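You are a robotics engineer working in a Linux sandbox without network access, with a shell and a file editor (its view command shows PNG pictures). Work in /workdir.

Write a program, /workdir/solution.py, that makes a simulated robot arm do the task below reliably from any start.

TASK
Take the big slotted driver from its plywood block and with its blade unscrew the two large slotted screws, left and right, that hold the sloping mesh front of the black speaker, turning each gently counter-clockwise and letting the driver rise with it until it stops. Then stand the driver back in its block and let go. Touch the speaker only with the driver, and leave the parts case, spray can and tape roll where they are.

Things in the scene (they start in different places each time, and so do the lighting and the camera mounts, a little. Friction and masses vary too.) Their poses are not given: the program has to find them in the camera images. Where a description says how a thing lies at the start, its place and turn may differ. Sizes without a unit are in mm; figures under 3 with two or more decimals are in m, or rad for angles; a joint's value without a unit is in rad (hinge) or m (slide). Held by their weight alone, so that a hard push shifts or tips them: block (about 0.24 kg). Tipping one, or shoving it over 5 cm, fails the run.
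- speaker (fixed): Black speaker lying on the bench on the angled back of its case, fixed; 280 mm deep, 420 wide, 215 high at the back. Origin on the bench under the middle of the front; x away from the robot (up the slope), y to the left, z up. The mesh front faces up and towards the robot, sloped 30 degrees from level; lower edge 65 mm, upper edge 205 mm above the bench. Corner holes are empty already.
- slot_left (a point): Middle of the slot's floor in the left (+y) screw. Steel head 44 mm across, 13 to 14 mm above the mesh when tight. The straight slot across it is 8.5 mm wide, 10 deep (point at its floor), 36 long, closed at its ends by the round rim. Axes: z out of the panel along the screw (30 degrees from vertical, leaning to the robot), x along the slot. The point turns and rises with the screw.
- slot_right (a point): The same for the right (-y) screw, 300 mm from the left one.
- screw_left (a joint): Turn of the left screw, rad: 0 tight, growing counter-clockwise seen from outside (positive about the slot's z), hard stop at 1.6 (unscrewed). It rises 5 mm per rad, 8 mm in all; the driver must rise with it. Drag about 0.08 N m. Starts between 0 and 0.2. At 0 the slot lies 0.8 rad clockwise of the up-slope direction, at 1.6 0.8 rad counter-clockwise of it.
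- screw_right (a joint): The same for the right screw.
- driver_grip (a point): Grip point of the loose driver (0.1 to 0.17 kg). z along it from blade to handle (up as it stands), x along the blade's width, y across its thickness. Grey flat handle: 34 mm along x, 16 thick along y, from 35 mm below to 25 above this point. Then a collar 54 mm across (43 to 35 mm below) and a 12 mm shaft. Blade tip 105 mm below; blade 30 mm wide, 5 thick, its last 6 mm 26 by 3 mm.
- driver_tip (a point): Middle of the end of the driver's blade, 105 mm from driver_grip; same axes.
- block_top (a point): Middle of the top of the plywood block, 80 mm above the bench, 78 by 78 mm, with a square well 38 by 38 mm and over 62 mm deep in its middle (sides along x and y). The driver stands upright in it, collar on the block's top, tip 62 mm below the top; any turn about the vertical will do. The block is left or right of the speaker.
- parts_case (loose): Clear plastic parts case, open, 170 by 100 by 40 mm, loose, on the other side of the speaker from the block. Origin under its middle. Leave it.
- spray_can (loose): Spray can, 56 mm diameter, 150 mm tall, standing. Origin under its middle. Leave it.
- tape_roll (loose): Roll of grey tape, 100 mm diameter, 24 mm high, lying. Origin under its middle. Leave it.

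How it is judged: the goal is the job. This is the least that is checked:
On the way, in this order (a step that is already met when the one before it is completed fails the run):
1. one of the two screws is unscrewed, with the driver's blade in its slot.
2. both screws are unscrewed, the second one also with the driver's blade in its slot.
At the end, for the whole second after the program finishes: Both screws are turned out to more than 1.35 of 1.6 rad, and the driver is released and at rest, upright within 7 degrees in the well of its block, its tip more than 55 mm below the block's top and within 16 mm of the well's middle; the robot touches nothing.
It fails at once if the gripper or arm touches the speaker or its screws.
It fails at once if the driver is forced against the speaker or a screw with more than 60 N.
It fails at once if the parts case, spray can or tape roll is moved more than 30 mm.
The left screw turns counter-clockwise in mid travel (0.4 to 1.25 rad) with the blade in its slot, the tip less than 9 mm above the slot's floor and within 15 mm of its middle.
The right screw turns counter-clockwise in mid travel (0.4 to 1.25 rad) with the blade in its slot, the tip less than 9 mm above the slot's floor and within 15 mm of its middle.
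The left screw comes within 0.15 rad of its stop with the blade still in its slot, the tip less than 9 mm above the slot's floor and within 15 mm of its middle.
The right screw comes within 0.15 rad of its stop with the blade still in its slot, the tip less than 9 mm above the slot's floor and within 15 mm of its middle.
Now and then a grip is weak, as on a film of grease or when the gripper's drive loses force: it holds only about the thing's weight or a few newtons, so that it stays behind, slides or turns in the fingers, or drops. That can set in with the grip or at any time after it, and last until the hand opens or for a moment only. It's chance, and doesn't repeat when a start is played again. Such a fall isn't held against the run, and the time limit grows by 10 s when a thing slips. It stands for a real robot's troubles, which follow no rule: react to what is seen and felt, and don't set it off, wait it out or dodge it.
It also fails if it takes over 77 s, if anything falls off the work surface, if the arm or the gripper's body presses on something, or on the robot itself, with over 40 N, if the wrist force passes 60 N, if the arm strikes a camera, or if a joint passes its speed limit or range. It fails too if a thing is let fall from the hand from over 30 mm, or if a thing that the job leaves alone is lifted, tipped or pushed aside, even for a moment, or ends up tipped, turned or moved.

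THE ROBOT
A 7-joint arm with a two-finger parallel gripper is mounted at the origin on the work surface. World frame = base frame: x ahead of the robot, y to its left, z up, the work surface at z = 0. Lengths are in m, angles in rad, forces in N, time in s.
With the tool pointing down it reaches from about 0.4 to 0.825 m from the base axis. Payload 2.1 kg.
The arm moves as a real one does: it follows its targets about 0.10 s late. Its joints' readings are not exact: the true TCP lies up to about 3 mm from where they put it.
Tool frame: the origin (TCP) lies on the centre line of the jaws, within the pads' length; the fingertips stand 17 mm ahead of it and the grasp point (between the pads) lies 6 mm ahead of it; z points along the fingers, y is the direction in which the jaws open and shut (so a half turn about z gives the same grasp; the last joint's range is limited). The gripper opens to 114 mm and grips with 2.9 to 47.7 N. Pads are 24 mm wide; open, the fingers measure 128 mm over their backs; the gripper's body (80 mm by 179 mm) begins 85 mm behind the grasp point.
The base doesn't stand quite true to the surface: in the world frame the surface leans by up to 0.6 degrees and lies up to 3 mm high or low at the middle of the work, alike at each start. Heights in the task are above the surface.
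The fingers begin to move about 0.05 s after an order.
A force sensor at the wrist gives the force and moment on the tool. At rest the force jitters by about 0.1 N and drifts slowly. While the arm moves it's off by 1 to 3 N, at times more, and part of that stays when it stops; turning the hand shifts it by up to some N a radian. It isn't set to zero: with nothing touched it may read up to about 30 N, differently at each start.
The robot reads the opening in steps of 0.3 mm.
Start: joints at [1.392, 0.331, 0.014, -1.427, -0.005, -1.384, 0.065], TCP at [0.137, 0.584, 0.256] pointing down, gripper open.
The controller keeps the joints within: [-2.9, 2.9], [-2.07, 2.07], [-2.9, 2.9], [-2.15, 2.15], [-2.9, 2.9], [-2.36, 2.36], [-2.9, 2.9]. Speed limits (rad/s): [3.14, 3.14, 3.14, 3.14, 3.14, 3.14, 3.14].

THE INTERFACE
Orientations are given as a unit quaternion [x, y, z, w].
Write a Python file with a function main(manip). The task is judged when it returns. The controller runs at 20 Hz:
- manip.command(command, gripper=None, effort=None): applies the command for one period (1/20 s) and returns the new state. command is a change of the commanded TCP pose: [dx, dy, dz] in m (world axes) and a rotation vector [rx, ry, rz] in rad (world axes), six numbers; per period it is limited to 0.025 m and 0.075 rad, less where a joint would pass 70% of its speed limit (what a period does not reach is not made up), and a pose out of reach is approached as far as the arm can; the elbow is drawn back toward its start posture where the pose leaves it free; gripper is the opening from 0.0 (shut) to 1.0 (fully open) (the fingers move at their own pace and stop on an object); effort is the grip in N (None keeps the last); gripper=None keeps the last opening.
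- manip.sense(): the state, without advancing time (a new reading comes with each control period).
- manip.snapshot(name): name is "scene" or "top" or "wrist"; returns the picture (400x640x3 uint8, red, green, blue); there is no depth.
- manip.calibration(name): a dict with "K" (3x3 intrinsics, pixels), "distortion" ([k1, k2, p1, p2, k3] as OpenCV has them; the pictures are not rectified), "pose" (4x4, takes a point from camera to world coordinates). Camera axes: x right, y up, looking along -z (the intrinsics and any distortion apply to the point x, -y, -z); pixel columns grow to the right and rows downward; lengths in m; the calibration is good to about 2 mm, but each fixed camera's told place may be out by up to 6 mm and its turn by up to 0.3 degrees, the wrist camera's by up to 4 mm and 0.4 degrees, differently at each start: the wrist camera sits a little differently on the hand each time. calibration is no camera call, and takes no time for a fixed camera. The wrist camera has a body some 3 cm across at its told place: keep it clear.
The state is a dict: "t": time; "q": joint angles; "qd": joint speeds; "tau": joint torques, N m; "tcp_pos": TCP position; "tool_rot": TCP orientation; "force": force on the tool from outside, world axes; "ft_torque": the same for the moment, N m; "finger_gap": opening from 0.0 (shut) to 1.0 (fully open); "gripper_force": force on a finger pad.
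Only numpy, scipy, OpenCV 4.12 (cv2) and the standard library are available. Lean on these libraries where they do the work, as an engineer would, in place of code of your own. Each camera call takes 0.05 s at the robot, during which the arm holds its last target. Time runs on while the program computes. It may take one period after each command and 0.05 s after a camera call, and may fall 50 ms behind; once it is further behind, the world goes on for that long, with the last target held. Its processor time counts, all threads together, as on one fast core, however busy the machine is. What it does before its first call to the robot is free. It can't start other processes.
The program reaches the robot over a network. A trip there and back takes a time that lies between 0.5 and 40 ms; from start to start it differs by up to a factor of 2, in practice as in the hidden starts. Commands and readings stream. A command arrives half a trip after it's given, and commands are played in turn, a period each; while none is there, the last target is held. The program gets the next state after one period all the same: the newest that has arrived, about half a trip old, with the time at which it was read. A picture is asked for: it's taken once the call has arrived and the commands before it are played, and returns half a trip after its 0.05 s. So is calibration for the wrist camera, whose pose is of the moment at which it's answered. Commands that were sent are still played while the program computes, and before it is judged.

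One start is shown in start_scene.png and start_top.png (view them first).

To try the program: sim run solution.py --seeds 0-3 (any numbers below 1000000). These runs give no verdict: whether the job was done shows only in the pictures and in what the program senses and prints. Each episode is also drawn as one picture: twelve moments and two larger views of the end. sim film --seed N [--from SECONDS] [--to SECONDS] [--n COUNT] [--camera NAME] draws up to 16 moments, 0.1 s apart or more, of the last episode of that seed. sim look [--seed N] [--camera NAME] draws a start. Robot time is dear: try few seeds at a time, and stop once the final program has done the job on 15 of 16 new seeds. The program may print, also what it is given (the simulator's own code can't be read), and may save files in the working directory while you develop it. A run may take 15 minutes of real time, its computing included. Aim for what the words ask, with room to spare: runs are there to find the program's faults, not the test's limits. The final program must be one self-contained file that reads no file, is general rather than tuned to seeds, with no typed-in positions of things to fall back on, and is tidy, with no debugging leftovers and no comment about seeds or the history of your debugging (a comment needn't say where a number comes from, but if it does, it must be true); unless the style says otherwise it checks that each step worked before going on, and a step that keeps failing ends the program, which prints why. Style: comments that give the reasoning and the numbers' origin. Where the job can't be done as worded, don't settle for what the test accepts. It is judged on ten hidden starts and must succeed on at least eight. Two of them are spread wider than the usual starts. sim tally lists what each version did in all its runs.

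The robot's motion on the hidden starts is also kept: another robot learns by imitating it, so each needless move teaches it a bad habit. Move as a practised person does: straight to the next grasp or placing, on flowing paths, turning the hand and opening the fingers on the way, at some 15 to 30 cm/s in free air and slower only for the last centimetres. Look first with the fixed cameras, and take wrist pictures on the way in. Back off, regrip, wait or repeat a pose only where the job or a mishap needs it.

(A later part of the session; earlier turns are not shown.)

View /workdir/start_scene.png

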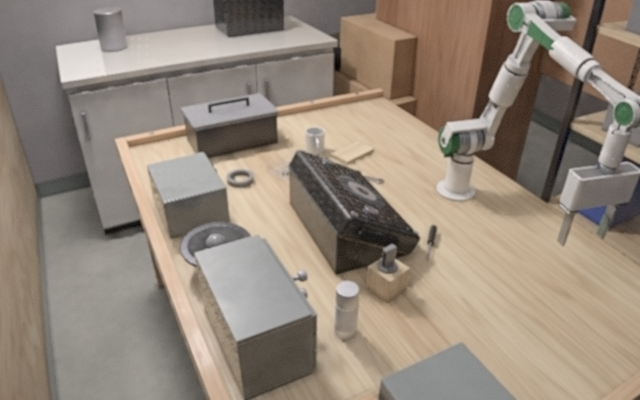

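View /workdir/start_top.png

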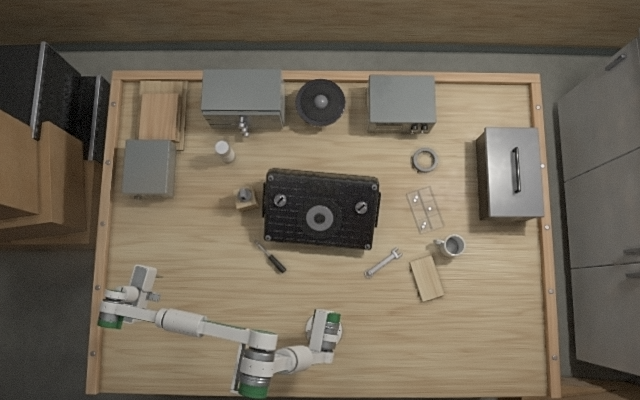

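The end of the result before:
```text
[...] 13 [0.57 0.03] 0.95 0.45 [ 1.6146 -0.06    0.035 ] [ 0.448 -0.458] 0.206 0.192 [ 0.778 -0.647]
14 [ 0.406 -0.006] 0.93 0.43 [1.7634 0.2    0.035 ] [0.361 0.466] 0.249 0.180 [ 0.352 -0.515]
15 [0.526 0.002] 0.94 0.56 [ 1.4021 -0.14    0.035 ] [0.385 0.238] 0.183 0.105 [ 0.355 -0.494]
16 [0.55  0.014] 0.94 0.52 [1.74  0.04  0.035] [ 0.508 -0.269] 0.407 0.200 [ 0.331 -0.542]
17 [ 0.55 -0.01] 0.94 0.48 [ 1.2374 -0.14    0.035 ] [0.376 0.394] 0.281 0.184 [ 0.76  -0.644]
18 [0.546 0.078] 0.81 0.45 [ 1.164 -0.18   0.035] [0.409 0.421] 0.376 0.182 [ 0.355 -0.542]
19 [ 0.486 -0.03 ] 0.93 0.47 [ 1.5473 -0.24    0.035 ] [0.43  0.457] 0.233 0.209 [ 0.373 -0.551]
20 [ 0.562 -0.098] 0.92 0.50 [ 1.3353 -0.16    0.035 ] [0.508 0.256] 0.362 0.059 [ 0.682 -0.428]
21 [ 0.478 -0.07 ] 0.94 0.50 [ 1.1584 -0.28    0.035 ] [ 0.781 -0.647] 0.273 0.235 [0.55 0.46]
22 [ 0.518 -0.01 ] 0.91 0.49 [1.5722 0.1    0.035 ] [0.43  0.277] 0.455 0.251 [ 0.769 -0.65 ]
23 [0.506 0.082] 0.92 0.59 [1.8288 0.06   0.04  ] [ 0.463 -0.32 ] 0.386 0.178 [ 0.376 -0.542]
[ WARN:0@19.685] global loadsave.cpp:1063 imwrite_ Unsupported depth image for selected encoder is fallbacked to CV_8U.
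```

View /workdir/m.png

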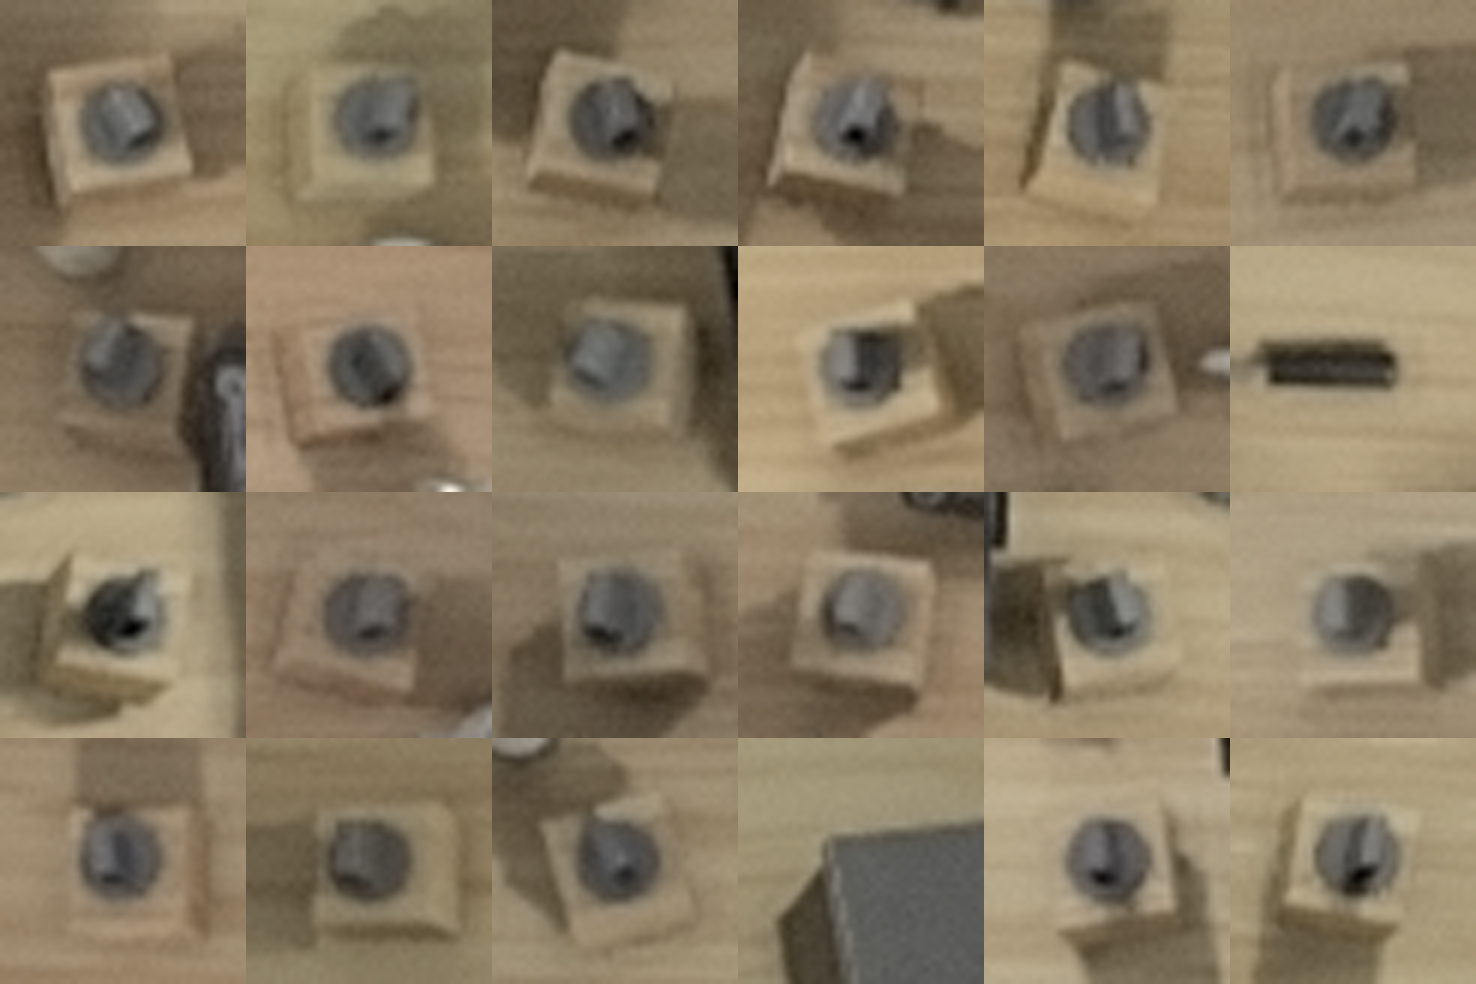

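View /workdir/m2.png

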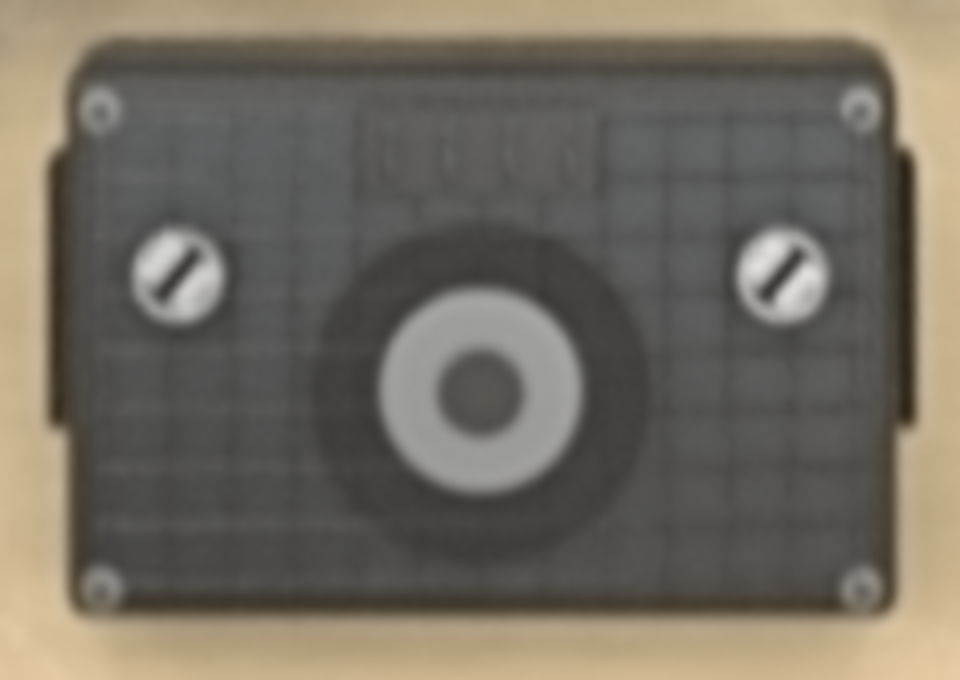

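```bash
cd /workdir; cat > t3.py <<'E'
exec(open('t2.py').read().split('vis=[]')[0])
a=np.linspace(0,2*np.pi,16,endpoint=False)
for i,d in enumerate(D):
    c=d['top_cal'];t0=time.time()
    f=d['top'].astype('f4');res=.003;P,uv=grid(c,.09,res);o=samp(f,uv)
    R=np.log(o[...,0]+8);ch=cv2.blur(o[...,0]-o[...,2],(2,2))
    sh=lambda im,r,t:np.roll(im,(-round(r*np.cos(t)/res),-round(r*np.sin(t)/res)),(0,1))
    dR=np.sort([sh(R,.034,t)-sh(R,.021,t) for t in a],0)[3]
    dC=np.sort([(sh(ch,.036,t)-sh(ch,.018,t))/(sh(ch,.036,t).clip(0)+10) for t in a],0)[3]
    s=cv2.blur(np.sqrt(dR.clip(0,1)*dC.clip(0,1)),(3,3))
    j=np.unravel_index(s.argmax(),s.shape);dr=P[j];s2=s.copy();s2[np.linalg.norm(P-dr,axis=-1)<.05]=0
    print(i,dr[:2],'%.3f %.3f'%(s.max(),s2.max()),P[np.unravel_index(s2.argmax(),s.shape)][:2],time.time()-t0)
E
python3 t3.py
cat > ex1.py <<'E'
import numpy as np,pickle
from scipy.spatial.transform import Rotation as Rot
def main(m):
    s=m.sense();log=[];pics=[]
    cur=[s['tcp_pos'].copy(),Rot.from_quat(s['tool_rot'])]
    def step(p,R,g=None):
        st=m.command(np.r_[p-cur[0],(R*cur[1].inv()).as_rotvec()],gripper=g);cur[:]=p,R;log.append((p,R.as_quat(),st));return st
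    def pic(tag):
        s0=m.sense();im=m.snapshot('wrist');s1=m.sense();c=m.calibration('wrist');s2=m.sense()
        pics.append(dict(tag=tag,im=im,cal=c,s0=s0,s1=s1,s2=s2))
    def go(p,R,T,g=None,hold=8,shots=(),polar=False):
        p0,R0=cur;p=np.array(p);rv=(R*R0.inv()).as_rotvec();n=int(T*20)
        for k in range(1,n+1):
            u=k/n;u=u*u*(3-2*u);q=p0+(p-p0)*u
            if polar:
                r=np.hypot(*p0[:2])*(1-u)+u*np.hypot(*p[:2]);a=np.arctan2(p0[1],p0[0])*(1-u)+u*np.arctan2(p[1],p[0]);q[:2]=r*np.cos(a),r*np.sin(a);q[2]+=.05*np.sin(np.pi*u)
            step(q,Rot.from_rotvec(rv*u)*R0,g)
            if k in shots:pic('mv')
        for k in range(hold):step(p,R)
        if hold:pic('rest')
    down=lambda a:Rot.from_euler('z',a)*Rot.from_euler('x',np.pi)
    go([.454,-.266,.30],down(0),4,g=.45,shots=(30,40,50,60,70),polar=True)
    go([.454,-.266,.22],down(0),.8)
    go([.454,-.266,.18],down(0),.6)
    go([.454,-.266,.32],down(0),1,hold=0)
    w=.06;Rs=Rot.from_euler('z',w)*Rot.from_euler('y',-np.pi/6);o=np.array([.414+.018,.055,.135])
    for y in(-.15,.15):
        go(o+Rs.apply([.04,y,.013+.111+.04]),Rs*down(-.7),2,g=.14)
        go(o+Rs.apply([.04,y,.013+.111]),Rs*down(-.7),.6)
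        go(o+Rs.apply([.04,y,.013+.111]),Rs*down(.8),2)
    pickle.dump((log,pics),open('/workdir/data/ex1.pkl','wb'))
E
sim run ex1.py --seeds 0
```

```text
0 [ 0.457 -0.266] 0.397 0.218 [ 0.334 -0.485] 0.21617770195007324
1 [ 0.442 -0.476] 0.358 0.221 [ 0.322 -0.482] 0.15785622596740723
2 [ 0.472 -0.281] 0.447 0.266 [ 0.337 -0.515] 0.19370365142822266
3 [ 0.529 -0.338] 0.344 0.208 [ 0.397 -0.554] 0.060834407806396484
4 [ 0.517 -0.377] 0.430 0.232 [ 0.385 -0.521] 0.0597691535949707
5 [ 0.445 -0.329] 0.434 0.241 [ 0.373 -0.485] 0.06273221969604492
6 [0.577 0.325] 0.276 0.160 [ 0.391 -0.518] 0.06158733367919922
7 [ 0.394 -0.431] 0.467 0.222 [ 0.298 -0.539] 0.05900073051452637
8 [0.472 0.409] 0.279 0.193 [ 0.331 -0.572] 0.06040644645690918
9 [0.415 0.352] 0.407 0.253 [ 0.325 -0.56 ] 0.05904030799865723
10 [ 0.361 -0.416] 0.335 0.195 [ 0.358 -0.554] 0.05851006507873535
11 [0.505 0.484] 0.382 0.244 [ 0.34  -0.518] 0.057163238525390625
12 [ 0.547 -0.446] 0.429 0.263 [ 0.337 -0.479] 0.056589365005493164
13 [ 0.448 -0.458] 0.332 0.173 [ 0.361 -0.56 ] 0.057172536849975586
14 [0.364 0.463] 0.373 0.253 [ 0.352 -0.509] 0.06169891357421875
15 [0.385 0.238] 0.308 0.139 [ 0.358 -0.491] 0.09831690788269043
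16 [ 0.508 -0.272] 0.369 0.226 [ 0.334 -0.545] 0.060057640075683594
17 [0.376 0.394] 0.331 0.187 [ 0.352 -0.497] 0.0561826229095459
18 [0.412 0.424] 0.407 0.284 [ 0.352 -0.536] 0.056916236877441406
19 [0.433 0.46 ] 0.376 0.220 [ 0.373 -0.557] 0.05590343475341797
20 [0.508 0.256] 0.472 0.099 [ 0.361 -0.296] 0.06069540977478027
21 [0.553 0.46 ] 0.338 0.195 [ 0.331 -0.521] 0.056075334548950195
22 [0.433 0.277] 0.469 0.227 [ 0.379 -0.542] 0.05515408515930176
23 [ 0.469 -0.32 ] 0.415 0.247 [ 0.373 -0.536] 0.05690145492553711
seed 0: ran (22.11 s)
  peaks (forces smoothed over 0.04 s; joint_speed as a share of its limit): {'wrist_N': 5.02, 'joint_speed': 0.71}
seed 0 drawn, picture: /workdir/pics/film_25_0.png
1 run
```

```bash
cd /workdir; cat > t4.py <<'E'
import cv2,numpy as np,pickle
from scipy.spatial.transform import Rotation as Rot
np.set_printoptions(precision=3,suppress=True,linewidth=200)
log,pics=pickle.load(open('data/ex1.pkl','rb'))
im=[p['im'][...,::-1] for p in pics];im+=[im[0]*0]*(15-len(im))
cv2.imwrite('m.png',np.vstack([np.hstack(im[i:i+3]) for i in range(0,15,3)]))
for p in pics:print(p['tag'],p['s0']['t'],p['s1']['t'],p['s2']['t'])
for k,(p,q,s) in enumerate(log):
    if k%4==0: print(k,'%.3f'%s['t'],p,(s['tcp_pos']-p)*1e3,(Rot.from_quat(s['tool_rot'])*Rot.from_quat(q).inv()).as_rotvec(),s['q'],s['force'],s['ft_torque'],'%.3f'%s['finger_gap'])
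E
python3 t4.py
```

View /workdir/m.png

View /workdir/pics/film_25_0.png

```text
mv 1.4833 1.5667 1.6
mv 2.1 2.1833 2.2167
mv 2.7167 2.8 2.8333
mv 3.3333 3.4167 3.4417
mv 3.9417 4.025 4.0583
rest 4.9583 5.0417 5.075
rest 6.275 6.3583 6.3917
rest 7.3917 7.475 7.5083
rest 10.9083 10.9917 11.0167
rest 12.0167 12.1 12.1333
rest 14.5333 14.6167 14.65
rest 17.05 17.1333 17.1667
rest 18.1667 18.25 18.2833
rest 20.6833 20.7667 20.7917
0 0.033 [0.136 0.586 0.255] [-0.449  0.146 -0.077] [0.    0.    0.001] [ 1.391  0.331  0.017 -1.427 -0.005 -1.38   0.066] [  4.478   7.855 -13.202] [ 0.199 -0.257 -0.088] 1.000
4 0.233 [0.148 0.582 0.258] [-10.839   2.975  -1.584] [-0.001 -0.     0.015] [ 1.39   0.33   0.015 -1.426 -0.005 -1.383  0.063] [  3.478   7.806 -13.653] [ 0.196 -0.258 -0.083] 0.851
8 0.433 [0.173 0.573 0.262] [-17.492   5.4    -3.024] [-0.002 -0.     0.023] [ 1.368  0.328  0.002 -1.422 -0.001 -1.39   0.051] [  3.749   7.31  -12.533] [ 0.212 -0.236 -0.089] 0.615
12 0.633 [0.21  0.558 0.27 ] [-22.563   8.737  -4.305] [-0.003 -0.     0.03 ] [ 1.327  0.325 -0.018 -1.415  0.006 -1.402  0.031] [  3.584   9.371 -14.245] [ 0.214 -0.254 -0.089] 0.456
16 0.833 [0.255 0.535 0.278] [-26.92   13.32   -5.325] [-0.003 -0.     0.037] [ 1.271  0.32  -0.044 -1.404  0.014 -1.417  0.004] [  2.714   6.926 -13.061] [ 0.21  -0.254 -0.093] 0.451
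20 1.033 [0.306 0.503 0.289] [-29.745  18.899  -5.968] [-0.003 -0.     0.044] [ 1.201  0.315 -0.074 -1.392  0.023 -1.435 -0.029] [  5.827   8.979 -11.929] [ 0.189 -0.28  -0.09 ] 0.451
24 1.233 [0.359 0.46  0.299] [-30.54   24.933  -6.127] [-0.003 -0.     0.051] [ 1.119  0.31  -0.107 -1.379  0.033 -1.455 -0.068] [  6.171   8.397 -13.645] [ 0.17  -0.299 -0.089] 0.451
28 1.433 [0.41  0.408 0.309] [-29.214  30.92   -5.739] [-0.003  0.     0.057] [ 1.027  0.304 -0.143 -1.365  0.043 -1.475 -0.111] [  7.535   5.577 -14.164] [ 0.156 -0.321 -0.093] 0.451
32 1.750 [0.457 0.347 0.318] [-28.815  40.995  -5.133] [0.008 0.006 0.059] [ 0.927  0.299 -0.176 -1.354  0.064 -1.491 -0.152] [  4.763  13.307 -14.347] [ 0.593 -0.137 -0.101] 0.451
36 1.950 [0.495 0.278 0.324] [-22.903  45.126  -4.109] [0.002 0.002 0.066] [ 0.822  0.294 -0.213 -1.346  0.066 -1.507 -0.198] [ 10.835   6.161 -14.395] [ 0.109 -0.363 -0.096] 0.451
40 2.267 [0.524 0.204 0.328] [-3.837 11.316  0.534] [-0.012 -0.001  0.015] [ 0.671  0.287 -0.273 -1.344  0.066 -1.523 -0.256] [  9.92    2.311 -11.974] [-0.209 -0.456 -0.095] 0.451
44 2.467 [0.542 0.128 0.33 ] [-9.748 54.097  0.284] [0.005 0.002 0.077] [ 0.604  0.285 -0.28  -1.343  0.085 -1.523 -0.292] [  8.871   5.981 -12.696] [ 0.056 -0.353 -0.096] 0.451
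48 2.667 [0.549 0.053 0.328] [-0.125 50.675  3.072] [ 0.005 -0.004  0.071] [ 0.489  0.28  -0.313 -1.35   0.091 -1.519 -0.336] [  9.951   4.544 -13.763] [ 0.022 -0.383 -0.096] 0.451
52 2.983 [ 0.546 -0.019  0.325] [ 5.646 51.418  2.941] [ 0.013 -0.002  0.065] [ 0.381  0.275 -0.34  -1.366  0.105 -1.513 -0.373] [  9.633   9.222 -12.743] [ 0.567 -0.322 -0.1  ] 0.451
56 3.183 [ 0.535 -0.083  0.321] [11.468 43.802  3.754] [ 0.004 -0.003  0.063] [ 0.277  0.271 -0.365 -1.384  0.101 -1.501 -0.415] [ 10.02    1.283 -14.091] [-0.111 -0.359 -0.1  ] 0.451
60 3.492 [ 0.518 -0.14   0.315] [ 6.736 12.53   3.037] [-0.004 -0.     0.02 ] [ 0.148  0.265 -0.399 -1.41   0.099 -1.486 -0.458] [ 10.488   1.649 -14.498] [-0.165 -0.32  -0.095] 0.451
64 3.692 [ 0.499 -0.186  0.31 ] [17.027 33.242  3.12 ] [ 0.004 -0.003  0.053] [ 0.092  0.262 -0.396 -1.423  0.106 -1.475 -0.479] [ 10.285   0.215 -12.686] [-0.093 -0.332 -0.095] 0.451
68 3.892 [ 0.481 -0.223  0.306] [16.241 24.941  2.8  ] [ 0.004 -0.003  0.042] [ 0.012  0.257 -0.405 -1.44   0.106 -1.463 -0.503] [ 11.456   1.017 -14.573] [-0.112 -0.347 -0.097] 0.451
72 4.208 [ 0.466 -0.248  0.302] [13.016 17.687  1.892] [ 0.004 -0.001  0.031] [-0.054  0.252 -0.406 -1.456  0.104 -1.454 -0.521] [ 13.44    3.19  -12.842] [ 0.137 -0.483 -0.111] 0.451
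76 4.408 [ 0.456 -0.263  0.3  ] [5.642 5.442 1.424] [-0.001  0.002  0.01 ] [-0.108  0.246 -0.404 -1.468  0.095 -1.448 -0.529] [  9.733   1.214 -13.134] [-0.145 -0.32  -0.095] 0.451
80 4.608 [ 0.454 -0.266  0.3  ] [ 1.217 -1.047  0.368] [-0.001  0.003 -0.   ] [-0.144  0.241 -0.386 -1.476  0.088 -1.445 -0.531] [ 10.779   0.276 -13.288] [-0.138 -0.329 -0.1  ] 0.451
84 4.808 [ 0.454 -0.266  0.3  ] [ 0.973 -1.375  0.143] [-0.001  0.003 -0.   ] [-0.164  0.235 -0.362 -1.479  0.081 -1.444 -0.526] [ 10.621   0.008 -13.521] [-0.135 -0.347 -0.091] 0.451
88 5.125 [ 0.454 -0.266  0.299] [ 0.92  -1.35   1.069] [-0.001  0.003 -0.001] [-0.187  0.228 -0.332 -1.484  0.072 -1.444 -0.519] [ 10.347   0.13  -13.613] [-0.123 -0.341 -0.108] 0.451
92 5.325 [ 0.454 -0.266  0.281] [ 1.041 -1.573 12.792] [-0.002  0.002 -0.001] [-0.198  0.227 -0.318 -1.497  0.068 -1.43  -0.516] [ 10.728   0.192 -14.082] [-0.133 -0.342 -0.101] 0.451
96 5.525 [ 0.454 -0.266  0.253] [ 0.679 -1.528 19.63 ] [-0.002 -0.    -0.001] [-0.212  0.229 -0.299 -1.543  0.066 -1.379 -0.515] [ 10.626  -0.409 -11.748] [-0.145 -0.35  -0.108] 0.451
100 5.725 [ 0.454 -0.266  0.227] [ 0.541 -1.337 15.781] [-0.002  0.001 -0.001] [-0.226  0.24  -0.282 -1.594  0.066 -1.317 -0.515] [ 11.937  -0.999 -12.18 ] [-0.128 -0.358 -0.103] 0.451
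104 5.925 [ 0.454 -0.266  0.22 ] [ 0.559 -1.249  3.061] [-0.001  0.003 -0.001] [-0.239  0.25  -0.265 -1.627  0.066 -1.276 -0.515] [ 11.508  -0.035 -12.561] [-0.145 -0.351 -0.104] 0.451
108 6.125 [ 0.454 -0.266  0.22 ] [ 0.912 -1.567 -0.251] [-0.001  0.004 -0.001] [-0.252  0.25  -0.25  -1.633  0.061 -1.27  -0.512] [ 10.812   0.481 -13.409] [-0.131 -0.346 -0.097] 0.451
112 6.442 [ 0.454 -0.266  0.219] [ 0.867 -1.535  0.041] [-0.001  0.005 -0.001] [-0.267  0.247 -0.231 -1.636  0.056 -1.269 -0.507] [ 10.808   0.254 -13.566] [-0.132 -0.356 -0.098] 0.451
116 6.642 [ 0.454 -0.266  0.205] [ 0.99  -1.539 10.46 ] [-0.002  0.002 -0.001] [-0.275  0.246 -0.222 -1.645  0.054 -1.258 -0.506] [ 11.136  -0.049 -12.848] [-0.123 -0.337 -0.094] 0.451
120 6.842 [ 0.454 -0.266  0.186] [ 0.817 -1.494 12.461] [-0.002  0.001 -0.001] [-0.285  0.254 -0.21  -1.673  0.054 -1.22  -0.506] [ 11.52   -0.383 -12.567] [-0.132 -0.341 -0.101] 0.451
124 7.042 [ 0.454 -0.266  0.18 ] [ 0.62  -1.244  2.469] [-0.001  0.003 -0.001] [-0.295  0.266 -0.198 -1.696  0.053 -1.187 -0.505] [ 10.866  -0.288 -13.282] [-0.137 -0.348 -0.098] 0.451
128 7.242 [ 0.454 -0.266  0.18 ] [ 0.855 -1.515 -0.094] [-0.001  0.004 -0.001] [-0.304  0.267 -0.187 -1.7    0.05  -1.182 -0.503] [ 11.112   0.607 -13.475] [-0.121 -0.355 -0.103] 0.451
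132 7.558 [ 0.454 -0.266  0.181] [ 0.768 -1.464 -2.171] [-0.     0.006 -0.001] [-0.314  0.266 -0.174 -1.702  0.046 -1.182 -0.5  ] [ 11.302   0.187 -13.455] [-0.126 -0.36  -0.107] 0.451
136 7.758 [ 0.454 -0.266  0.202] [ -1.774  -0.138 -17.495] [ 0.002  0.01  -0.001] [-0.319  0.258 -0.168 -1.698  0.043 -1.199 -0.497] [ 10.334   0.792 -13.484] [-0.123 -0.344 -0.102] 0.451
140 7.958 [ 0.454 -0.266  0.24 ] [ -0.069  -1.057 -24.959] [-0.     0.005 -0.001] [-0.327  0.234 -0.159 -1.656  0.036 -1.259 -0.491] [ 10.594   0.638 -13.865] [-0.14  -0.348 -0.098] 0.451
144 8.158 [ 0.454 -0.266  0.281] [  0.213  -1.236 -25.496] [-0.001  0.004 -0.001] [-0.335  0.209 -0.148 -1.593  0.029 -1.346 -0.485] [  9.509  -0.199 -13.477] [-0.138 -0.354 -0.105] 0.451
148 8.358 [ 0.454 -0.266  0.311] [  0.372  -1.37  -17.861] [-0.001  0.003 -0.001] [-0.345  0.191 -0.136 -1.526  0.023 -1.429 -0.481] [ 10.342  -2.159 -12.963] [-0.132 -0.353 -0.099] 0.451
152 8.558 [ 0.454 -0.266  0.32 ] [ 0.687 -1.786 -2.925] [-0.002  0.004 -0.   ] [-0.354  0.183 -0.126 -1.482  0.02  -1.479 -0.478] [ 10.847  -0.321 -12.951] [-0.125 -0.347 -0.099] 0.451
156 8.758 [ 0.451 -0.259  0.319] [ 3.491 -7.184  2.193] [-0.009  0.016  0.017] [-0.359  0.176 -0.119 -1.481  0.023 -1.481 -0.469] [ 12.368   0.263 -13.078] [-0.158 -0.358 -0.105] 0.302
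160 8.958 [ 0.446 -0.244  0.317] [  4.235 -12.05    2.22 ] [-0.013  0.03   0.032] [-0.359  0.144 -0.118 -1.52   0.043 -1.453 -0.431] [ 10.399  -1.96  -13.126] [-0.189 -0.296 -0.103] 0.146
164 9.158 [ 0.439 -0.224  0.314] [  4.743 -13.954   2.359] [-0.015  0.042  0.046] [-0.351  0.091 -0.118 -1.584  0.075 -1.407 -0.368] [ 11.794  -0.966 -12.202] [-0.205 -0.27  -0.118] 0.141
168 9.358 [ 0.431 -0.201  0.311] [  4.397 -15.037   2.659] [-0.015  0.051  0.055] [-0.337  0.021 -0.119 -1.665  0.111 -1.347 -0.286] [ 11.28   -0.763 -11.937] [-0.214 -0.18  -0.127] 0.141
172 9.558 [ 0.422 -0.175  0.308] [  3.735 -17.026   2.818] [-0.016  0.053  0.055] [-0.32  -0.062 -0.12  -1.758  0.145 -1.271 -0.188] [ 11.555  -2.502 -11.947] [-0.232 -0.088 -0.138] 0.141
176 9.758 [ 0.413 -0.151  0.304] [  1.815 -19.545   2.638] [-0.016  0.053  0.048] [-0.304 -0.151 -0.115 -1.855  0.17  -1.188 -0.08 ] [ 11.138  -3.357 -10.843] [-0.266  0.026 -0.147] 0.141
180 9.958 [ 0.405 -0.129  0.301] [  1.668 -16.778   2.333] [-0.012  0.047  0.043] [-0.289 -0.24  -0.094 -1.948  0.189 -1.108  0.032] [  8.558  -3.594 -11.881] [-0.259  0.117 -0.165] 0.141
184 10.158 [ 0.399 -0.111  0.299] [  0.661 -13.707   1.811] [-0.008  0.038  0.032] [-0.281 -0.319 -0.066 -2.029  0.199 -1.037  0.138] [  8.795  -2.902 -11.723] [-0.251  0.189 -0.169] 0.141
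188 10.358 [ 0.395 -0.1    0.297] [-0.685 -8.996  1.129] [-0.002  0.026  0.018] [-0.271 -0.379 -0.042 -2.088  0.201 -0.985  0.224] [  9.108  -5.755 -10.385] [-0.237  0.245 -0.18 ] 0.141
192 10.558 [ 0.394 -0.098  0.297] [-1.172 -2.994  0.878] [0.003 0.007 0.001] [-0.256 -0.409 -0.033 -2.118  0.197 -0.953  0.276] [ 9.117 -4.874 -9.896] [-0.222  0.275 -0.164] 0.141
196 10.758 [ 0.394 -0.098  0.297] [ 0.138 -0.736  1.86 ] [0.001 0.001 0.001] [-0.245 -0.414 -0.033 -2.121  0.191 -0.945  0.288] [ 8.615 -5.234 -9.332] [-0.215  0.266 -0.169] 0.141
200 11.067 [ 0.394 -0.098  0.296] [ 0.339 -1.373  0.138] [ 0.002  0.005 -0.   ] [-0.233 -0.408 -0.041 -2.121  0.184 -0.943  0.294] [  9.296  -4.945 -10.106] [-0.234  0.255 -0.181] 0.141
204 11.267 [ 0.401 -0.097  0.284] [-4.075 -2.384  9.575] [ 0.001  0.001 -0.002] [-0.223 -0.402 -0.047 -2.126  0.181 -0.928  0.299] [ 8.222 -5.    -9.17 ] [-0.227  0.283 -0.174] 0.141
208 11.467 [ 0.411 -0.097  0.268] [-4.598 -2.784  8.994] [ 0.002  0.005 -0.003] [-0.165 -0.37  -0.082 -2.141  0.159 -0.878  0.323] [  9.569  -5.791 -12.317] [-0.255  0.262 -0.195] 0.141
212 11.667 [ 0.414 -0.096  0.262] [-0.334 -0.623  0.934] [0.002 0.006 0.002] [-0.008 -0.342 -0.188 -2.148  0.093 -0.831  0.392] [ 9.198 -5.443 -9.696] [-0.225  0.263 -0.159] 0.141
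216 11.867 [ 0.414 -0.096  0.262] [ 0.89  -0.682 -0.753] [0.002 0.005 0.001] [ 0.023 -0.338 -0.21  -2.148  0.079 -0.824  0.407] [ 8.805 -5.198 -9.942] [-0.232  0.268 -0.18 ] 0.141
220 12.183 [ 0.414 -0.096  0.262] [ 0.861 -0.901 -0.749] [ 0.003  0.005 -0.002] [ 0.023 -0.338 -0.21  -2.148  0.078 -0.824  0.407] [ 9.302 -4.865 -9.974] [-0.235  0.268 -0.176] 0.141
224 12.383 [ 0.414 -0.096  0.262] [ 0.475 -2.03  -0.608] [ 0.023  0.006 -0.04 ] [ 0.025 -0.339 -0.214 -2.148  0.075 -0.823  0.39 ] [ 8.665 -4.339 -9.932] [-0.227  0.269 -0.181] 0.141
228 12.583 [ 0.414 -0.096  0.262] [-0.249 -2.976 -1.077] [ 0.043  0.008 -0.077] [ 0.045 -0.34  -0.23  -2.148  0.064 -0.823  0.312] [ 9.544 -3.493 -9.87 ] [-0.209  0.234 -0.164] 0.141
232 12.783 [ 0.414 -0.096  0.262] [-0.919 -2.765 -2.079] [ 0.057  0.011 -0.102] [ 0.084 -0.341 -0.256 -2.148  0.044 -0.821  0.183] [ 8.941 -2.709 -9.096] [-0.184  0.205 -0.153] 0.141
236 12.983 [ 0.414 -0.096  0.262] [-1.427 -2.603 -2.846] [ 0.065  0.012 -0.118] [ 0.133 -0.343 -0.29  -2.147  0.018 -0.82   0.019] [10.266 -2.37  -8.629] [-0.156  0.177 -0.127] 0.141
240 13.183 [ 0.414 -0.096  0.262] [-1.432 -2.58  -2.827] [ 0.068  0.012 -0.125] [ 0.191 -0.346 -0.329 -2.145 -0.013 -0.819 -0.165] [10.183  0.796 -8.548] [-0.11   0.141 -0.102] 0.141
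244 13.383 [ 0.414 -0.096  0.262] [-1.437 -2.56  -2.809] [ 0.067  0.012 -0.123] [ 0.251 -0.351 -0.369 -2.143 -0.046 -0.819 -0.351] [10.303  2.097 -9.764] [-0.058  0.134 -0.07 ] 0.141
248 13.583 [ 0.414 -0.096  0.262] [-1.296 -2.556 -2.719] [ 0.062  0.01  -0.115] [ 0.309 -0.357 -0.407 -2.142 -0.08  -0.819 -0.522] [ 9.393  3.532 -9.557] [-0.016  0.124 -0.048] 0.141
252 13.783 [ 0.414 -0.096  0.262] [-1.044 -2.529 -2.289] [ 0.049  0.007 -0.093] [ 0.361 -0.365 -0.44  -2.141 -0.11  -0.819 -0.672] [ 8.425  4.69  -9.023] [ 0.047  0.131 -0.016] 0.141
256 13.983 [ 0.414 -0.096  0.262] [-1.209 -2.495 -0.673] [ 0.032  0.002 -0.06 ] [ 0.4   -0.375 -0.464 -2.14  -0.133 -0.821 -0.782] [ 7.127  5.857 -8.771] [0.074 0.163 0.002] 0.141
260 14.183 [ 0.414 -0.096  0.262] [-0.686 -1.697 -0.48 ] [ 0.008  0.    -0.016] [ 0.422 -0.378 -0.476 -2.139 -0.145 -0.822 -0.842] [  7.298   6.431 -10.073] [0.08  0.156 0.008] 0.141
264 14.383 [ 0.414 -0.096  0.262] [ 0.302 -1.376  0.632] [ 0.001 -0.001 -0.005] [ 0.426 -0.377 -0.478 -2.136 -0.147 -0.823 -0.852] [  7.351   5.953 -10.548] [0.082 0.171 0.008] 0.141
268 14.700 [ 0.414 -0.096  0.262] [ 0.821 -1.978  0.155] [-0.003  0.001 -0.001] [ 0.426 -0.374 -0.478 -2.135 -0.147 -0.823 -0.854] [  7.409   6.077 -10.551] [0.086 0.168 0.011] 0.141
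272 14.900 [ 0.412 -0.084  0.264] [  2.856 -12.707   0.311] [-0.025 -0.001  0.031] [ 0.422 -0.376 -0.468 -2.135 -0.152 -0.825 -0.821] [  6.858   5.032 -11.126] [ 0.047  0.145 -0.008] 0.141
276 15.100 [ 0.409 -0.058  0.267] [  5.037 -19.753   1.375] [-0.047 -0.002  0.075] [ 0.579 -0.419 -0.509 -2.143 -0.266 -0.854 -0.577] [ 6.024  8.275 -7.756] [0.151 0.19  0.056] 0.141
280 15.300 [ 0.404 -0.022  0.271] [  9.694 -27.211   4.579] [-0.06   0.001  0.102] [ 0.758 -0.464 -0.535 -2.143 -0.39  -0.91  -0.232] [  7.594   4.521 -10.383] [ 0.012  0.132 -0.024] 0.141
284 15.500 [0.399 0.019 0.276] [ 13.234 -33.3     6.815] [-0.063  0.006  0.114] [ 0.906 -0.49  -0.525 -2.143 -0.476 -0.969  0.146] [10.001  2.303 -7.964] [-0.044  0.127 -0.059] 0.141
288 15.700 [0.393 0.064 0.281] [ 14.317 -37.612   7.789] [-0.081  0.004  0.163] [ 1.147 -0.538 -0.554 -2.143 -0.601 -1.06   0.549] [10.135  4.141 -8.965] [0.115 0.135 0.07 ] 0.141
292 15.900 [0.388 0.108 0.286] [ 13.545 -39.03    6.532] [-0.082  0.004  0.164] [ 1.147 -0.491 -0.475 -2.143 -0.576 -1.056  0.845] [11.349  0.541 -9.706] [-0.117  0.145 -0.095] 0.141
296 16.100 [0.383 0.147 0.291] [ 12.157 -36.174   5.037] [-0.075  0.005  0.153] [ 1.102 -0.433 -0.371 -2.137 -0.532 -1.041  1.107] [11.311 -1.835 -9.427] [-0.164  0.177 -0.126] 0.141
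300 16.300 [0.379 0.178 0.294] [ 11.435 -30.759   5.568] [-0.061  0.004  0.131] [ 1.066 -0.388 -0.282 -2.122 -0.504 -1.034  1.336] [10.32  -4.347 -9.865] [-0.196  0.209 -0.162] 0.141
304 16.500 [0.376 0.197 0.296] [ 10.774 -22.711   4.627] [-0.047  0.006  0.1  ] [ 1.044 -0.35  -0.218 -2.107 -0.488 -1.033  1.508] [10.038 -3.802 -9.444] [-0.22   0.223 -0.169] 0.141
308 16.700 [0.376 0.202 0.297] [  9.569 -13.204   5.618] [-0.023  0.006  0.06 ] [ 1.033 -0.334 -0.185 -2.098 -0.481 -1.033  1.599] [  8.624  -3.612 -10.063] [-0.209  0.26  -0.155] 0.141
312 16.900 [0.376 0.202 0.297] [  9.514 -12.145   6.392] [-0.015  0.006  0.047] [ 1.03  -0.333 -0.181 -2.097 -0.481 -1.034  1.615] [ 9.793 -4.632 -9.97 ] [-0.238  0.256 -0.184] 0.141
316 17.217 [0.376 0.202 0.296] [  9.063 -12.643   8.312] [-0.012  0.004  0.044] [ 1.029 -0.337 -0.18  -2.097 -0.481 -1.034  1.618] [  9.273  -4.706 -10.056] [-0.23   0.263 -0.185] 0.141
320 17.417 [0.383 0.202 0.284] [  4.936 -10.765  19.892] [-0.006 -0.001  0.046] [ 1.029 -0.332 -0.183 -2.097 -0.482 -1.02   1.618] [  8.651  -4.552 -10.503] [-0.235  0.24  -0.179] 0.141
324 17.617 [0.393 0.203 0.268] [  4.722 -12.536  19.433] [-0.008  0.001  0.043] [ 1.029 -0.304 -0.208 -2.114 -0.49  -0.973  1.62 ] [  9.656  -3.379 -10.248] [-0.238  0.278 -0.172] 0.141
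328 17.817 [0.396 0.203 0.262] [  9.224 -14.357  10.144] [-0.011  0.004  0.039] [ 1.035 -0.277 -0.235 -2.128 -0.499 -0.934  1.624] [  9.351  -4.99  -10.035] [-0.24   0.268 -0.175] 0.141
332 18.017 [0.396 0.203 0.262] [  9.834 -13.043   8.346] [-0.01   0.003  0.042] [ 1.04  -0.274 -0.239 -2.13  -0.501 -0.927  1.625] [ 8.915 -4.514 -9.928] [-0.231  0.25  -0.174] 0.141
336 18.333 [0.396 0.203 0.262] [  9.423 -12.41    8.172] [-0.009  0.003  0.042] [ 1.042 -0.274 -0.239 -2.13  -0.501 -0.927  1.625] [ 9.472 -4.882 -9.783] [-0.238  0.253 -0.183] 0.141
340 18.533 [0.396 0.203 0.262] [  9.367 -12.348   8.025] [0.012 0.005 0.006] [ 1.046 -0.274 -0.242 -2.13  -0.502 -0.927  1.605] [ 9.017 -4.583 -8.976] [-0.233  0.239 -0.177] 0.141
344 18.733 [0.396 0.203 0.262] [  8.751 -12.888   6.744] [ 0.029  0.009 -0.028] [ 1.062 -0.273 -0.255 -2.13  -0.506 -0.931  1.52 ] [ 9.484 -3.672 -9.154] [-0.221  0.235 -0.159] 0.141
348 18.933 [0.396 0.203 0.262] [  7.859 -13.676   5.065] [ 0.041  0.014 -0.054] [ 1.089 -0.271 -0.276 -2.129 -0.512 -0.936  1.378] [ 10.439  -1.831 -10.226] [-0.19   0.202 -0.152] 0.141
352 19.133 [0.396 0.203 0.262] [  7.842 -13.66    5.042] [ 0.048  0.016 -0.07 ] [ 1.124 -0.269 -0.303 -2.125 -0.521 -0.944  1.196] [ 9.375 -2.111 -9.056] [-0.151  0.163 -0.125] 0.141
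356 19.333 [0.396 0.203 0.262] [  7.843 -13.64    5.051] [ 0.049  0.018 -0.077] [ 1.163 -0.267 -0.333 -2.12  -0.532 -0.953  0.991] [  9.421  -0.108 -10.512] [-0.103  0.142 -0.091] 0.141
360 19.533 [0.396 0.203 0.262] [  7.846 -13.617   5.062] [ 0.047  0.019 -0.079] [ 1.203 -0.266 -0.363 -2.115 -0.543 -0.962  0.786] [ 9.353  2.196 -9.259] [-0.041  0.098 -0.076] 0.141
364 19.733 [0.396 0.203 0.262] [  7.846 -13.594   5.072] [ 0.039  0.019 -0.07 ] [ 1.241 -0.265 -0.39  -2.111 -0.554 -0.97   0.591] [ 8.409  4.26  -9.266] [ 0.016  0.118 -0.037] 0.141
368 19.933 [0.396 0.203 0.262] [  7.846 -13.573   5.078] [ 0.024  0.018 -0.049] [ 1.273 -0.265 -0.414 -2.108 -0.565 -0.978  0.421] [ 8.167  5.    -9.964] [ 0.053  0.141 -0.008] 0.141
372 20.133 [0.396 0.203 0.262] [  7.849 -13.55    5.049] [ 0.004  0.017 -0.017] [ 1.298 -0.265 -0.431 -2.106 -0.573 -0.983  0.296] [  8.207   5.436 -10.415] [0.093 0.149 0.007] 0.141
376 20.333 [0.396 0.203 0.262] [  8.03  -13.457   5.385] [-0.02   0.015  0.024] [ 1.31  -0.265 -0.44  -2.105 -0.577 -0.986  0.229] [  7.473   6.214 -10.738] [0.107 0.153 0.002] 0.141
380 20.533 [0.396 0.203 0.262] [  8.927 -12.838   7.096] [-0.025  0.013  0.034] [ 1.312 -0.265 -0.441 -2.101 -0.578 -0.987  0.217] [  7.565   6.38  -10.715] [0.1   0.144 0.   ] 0.141
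```

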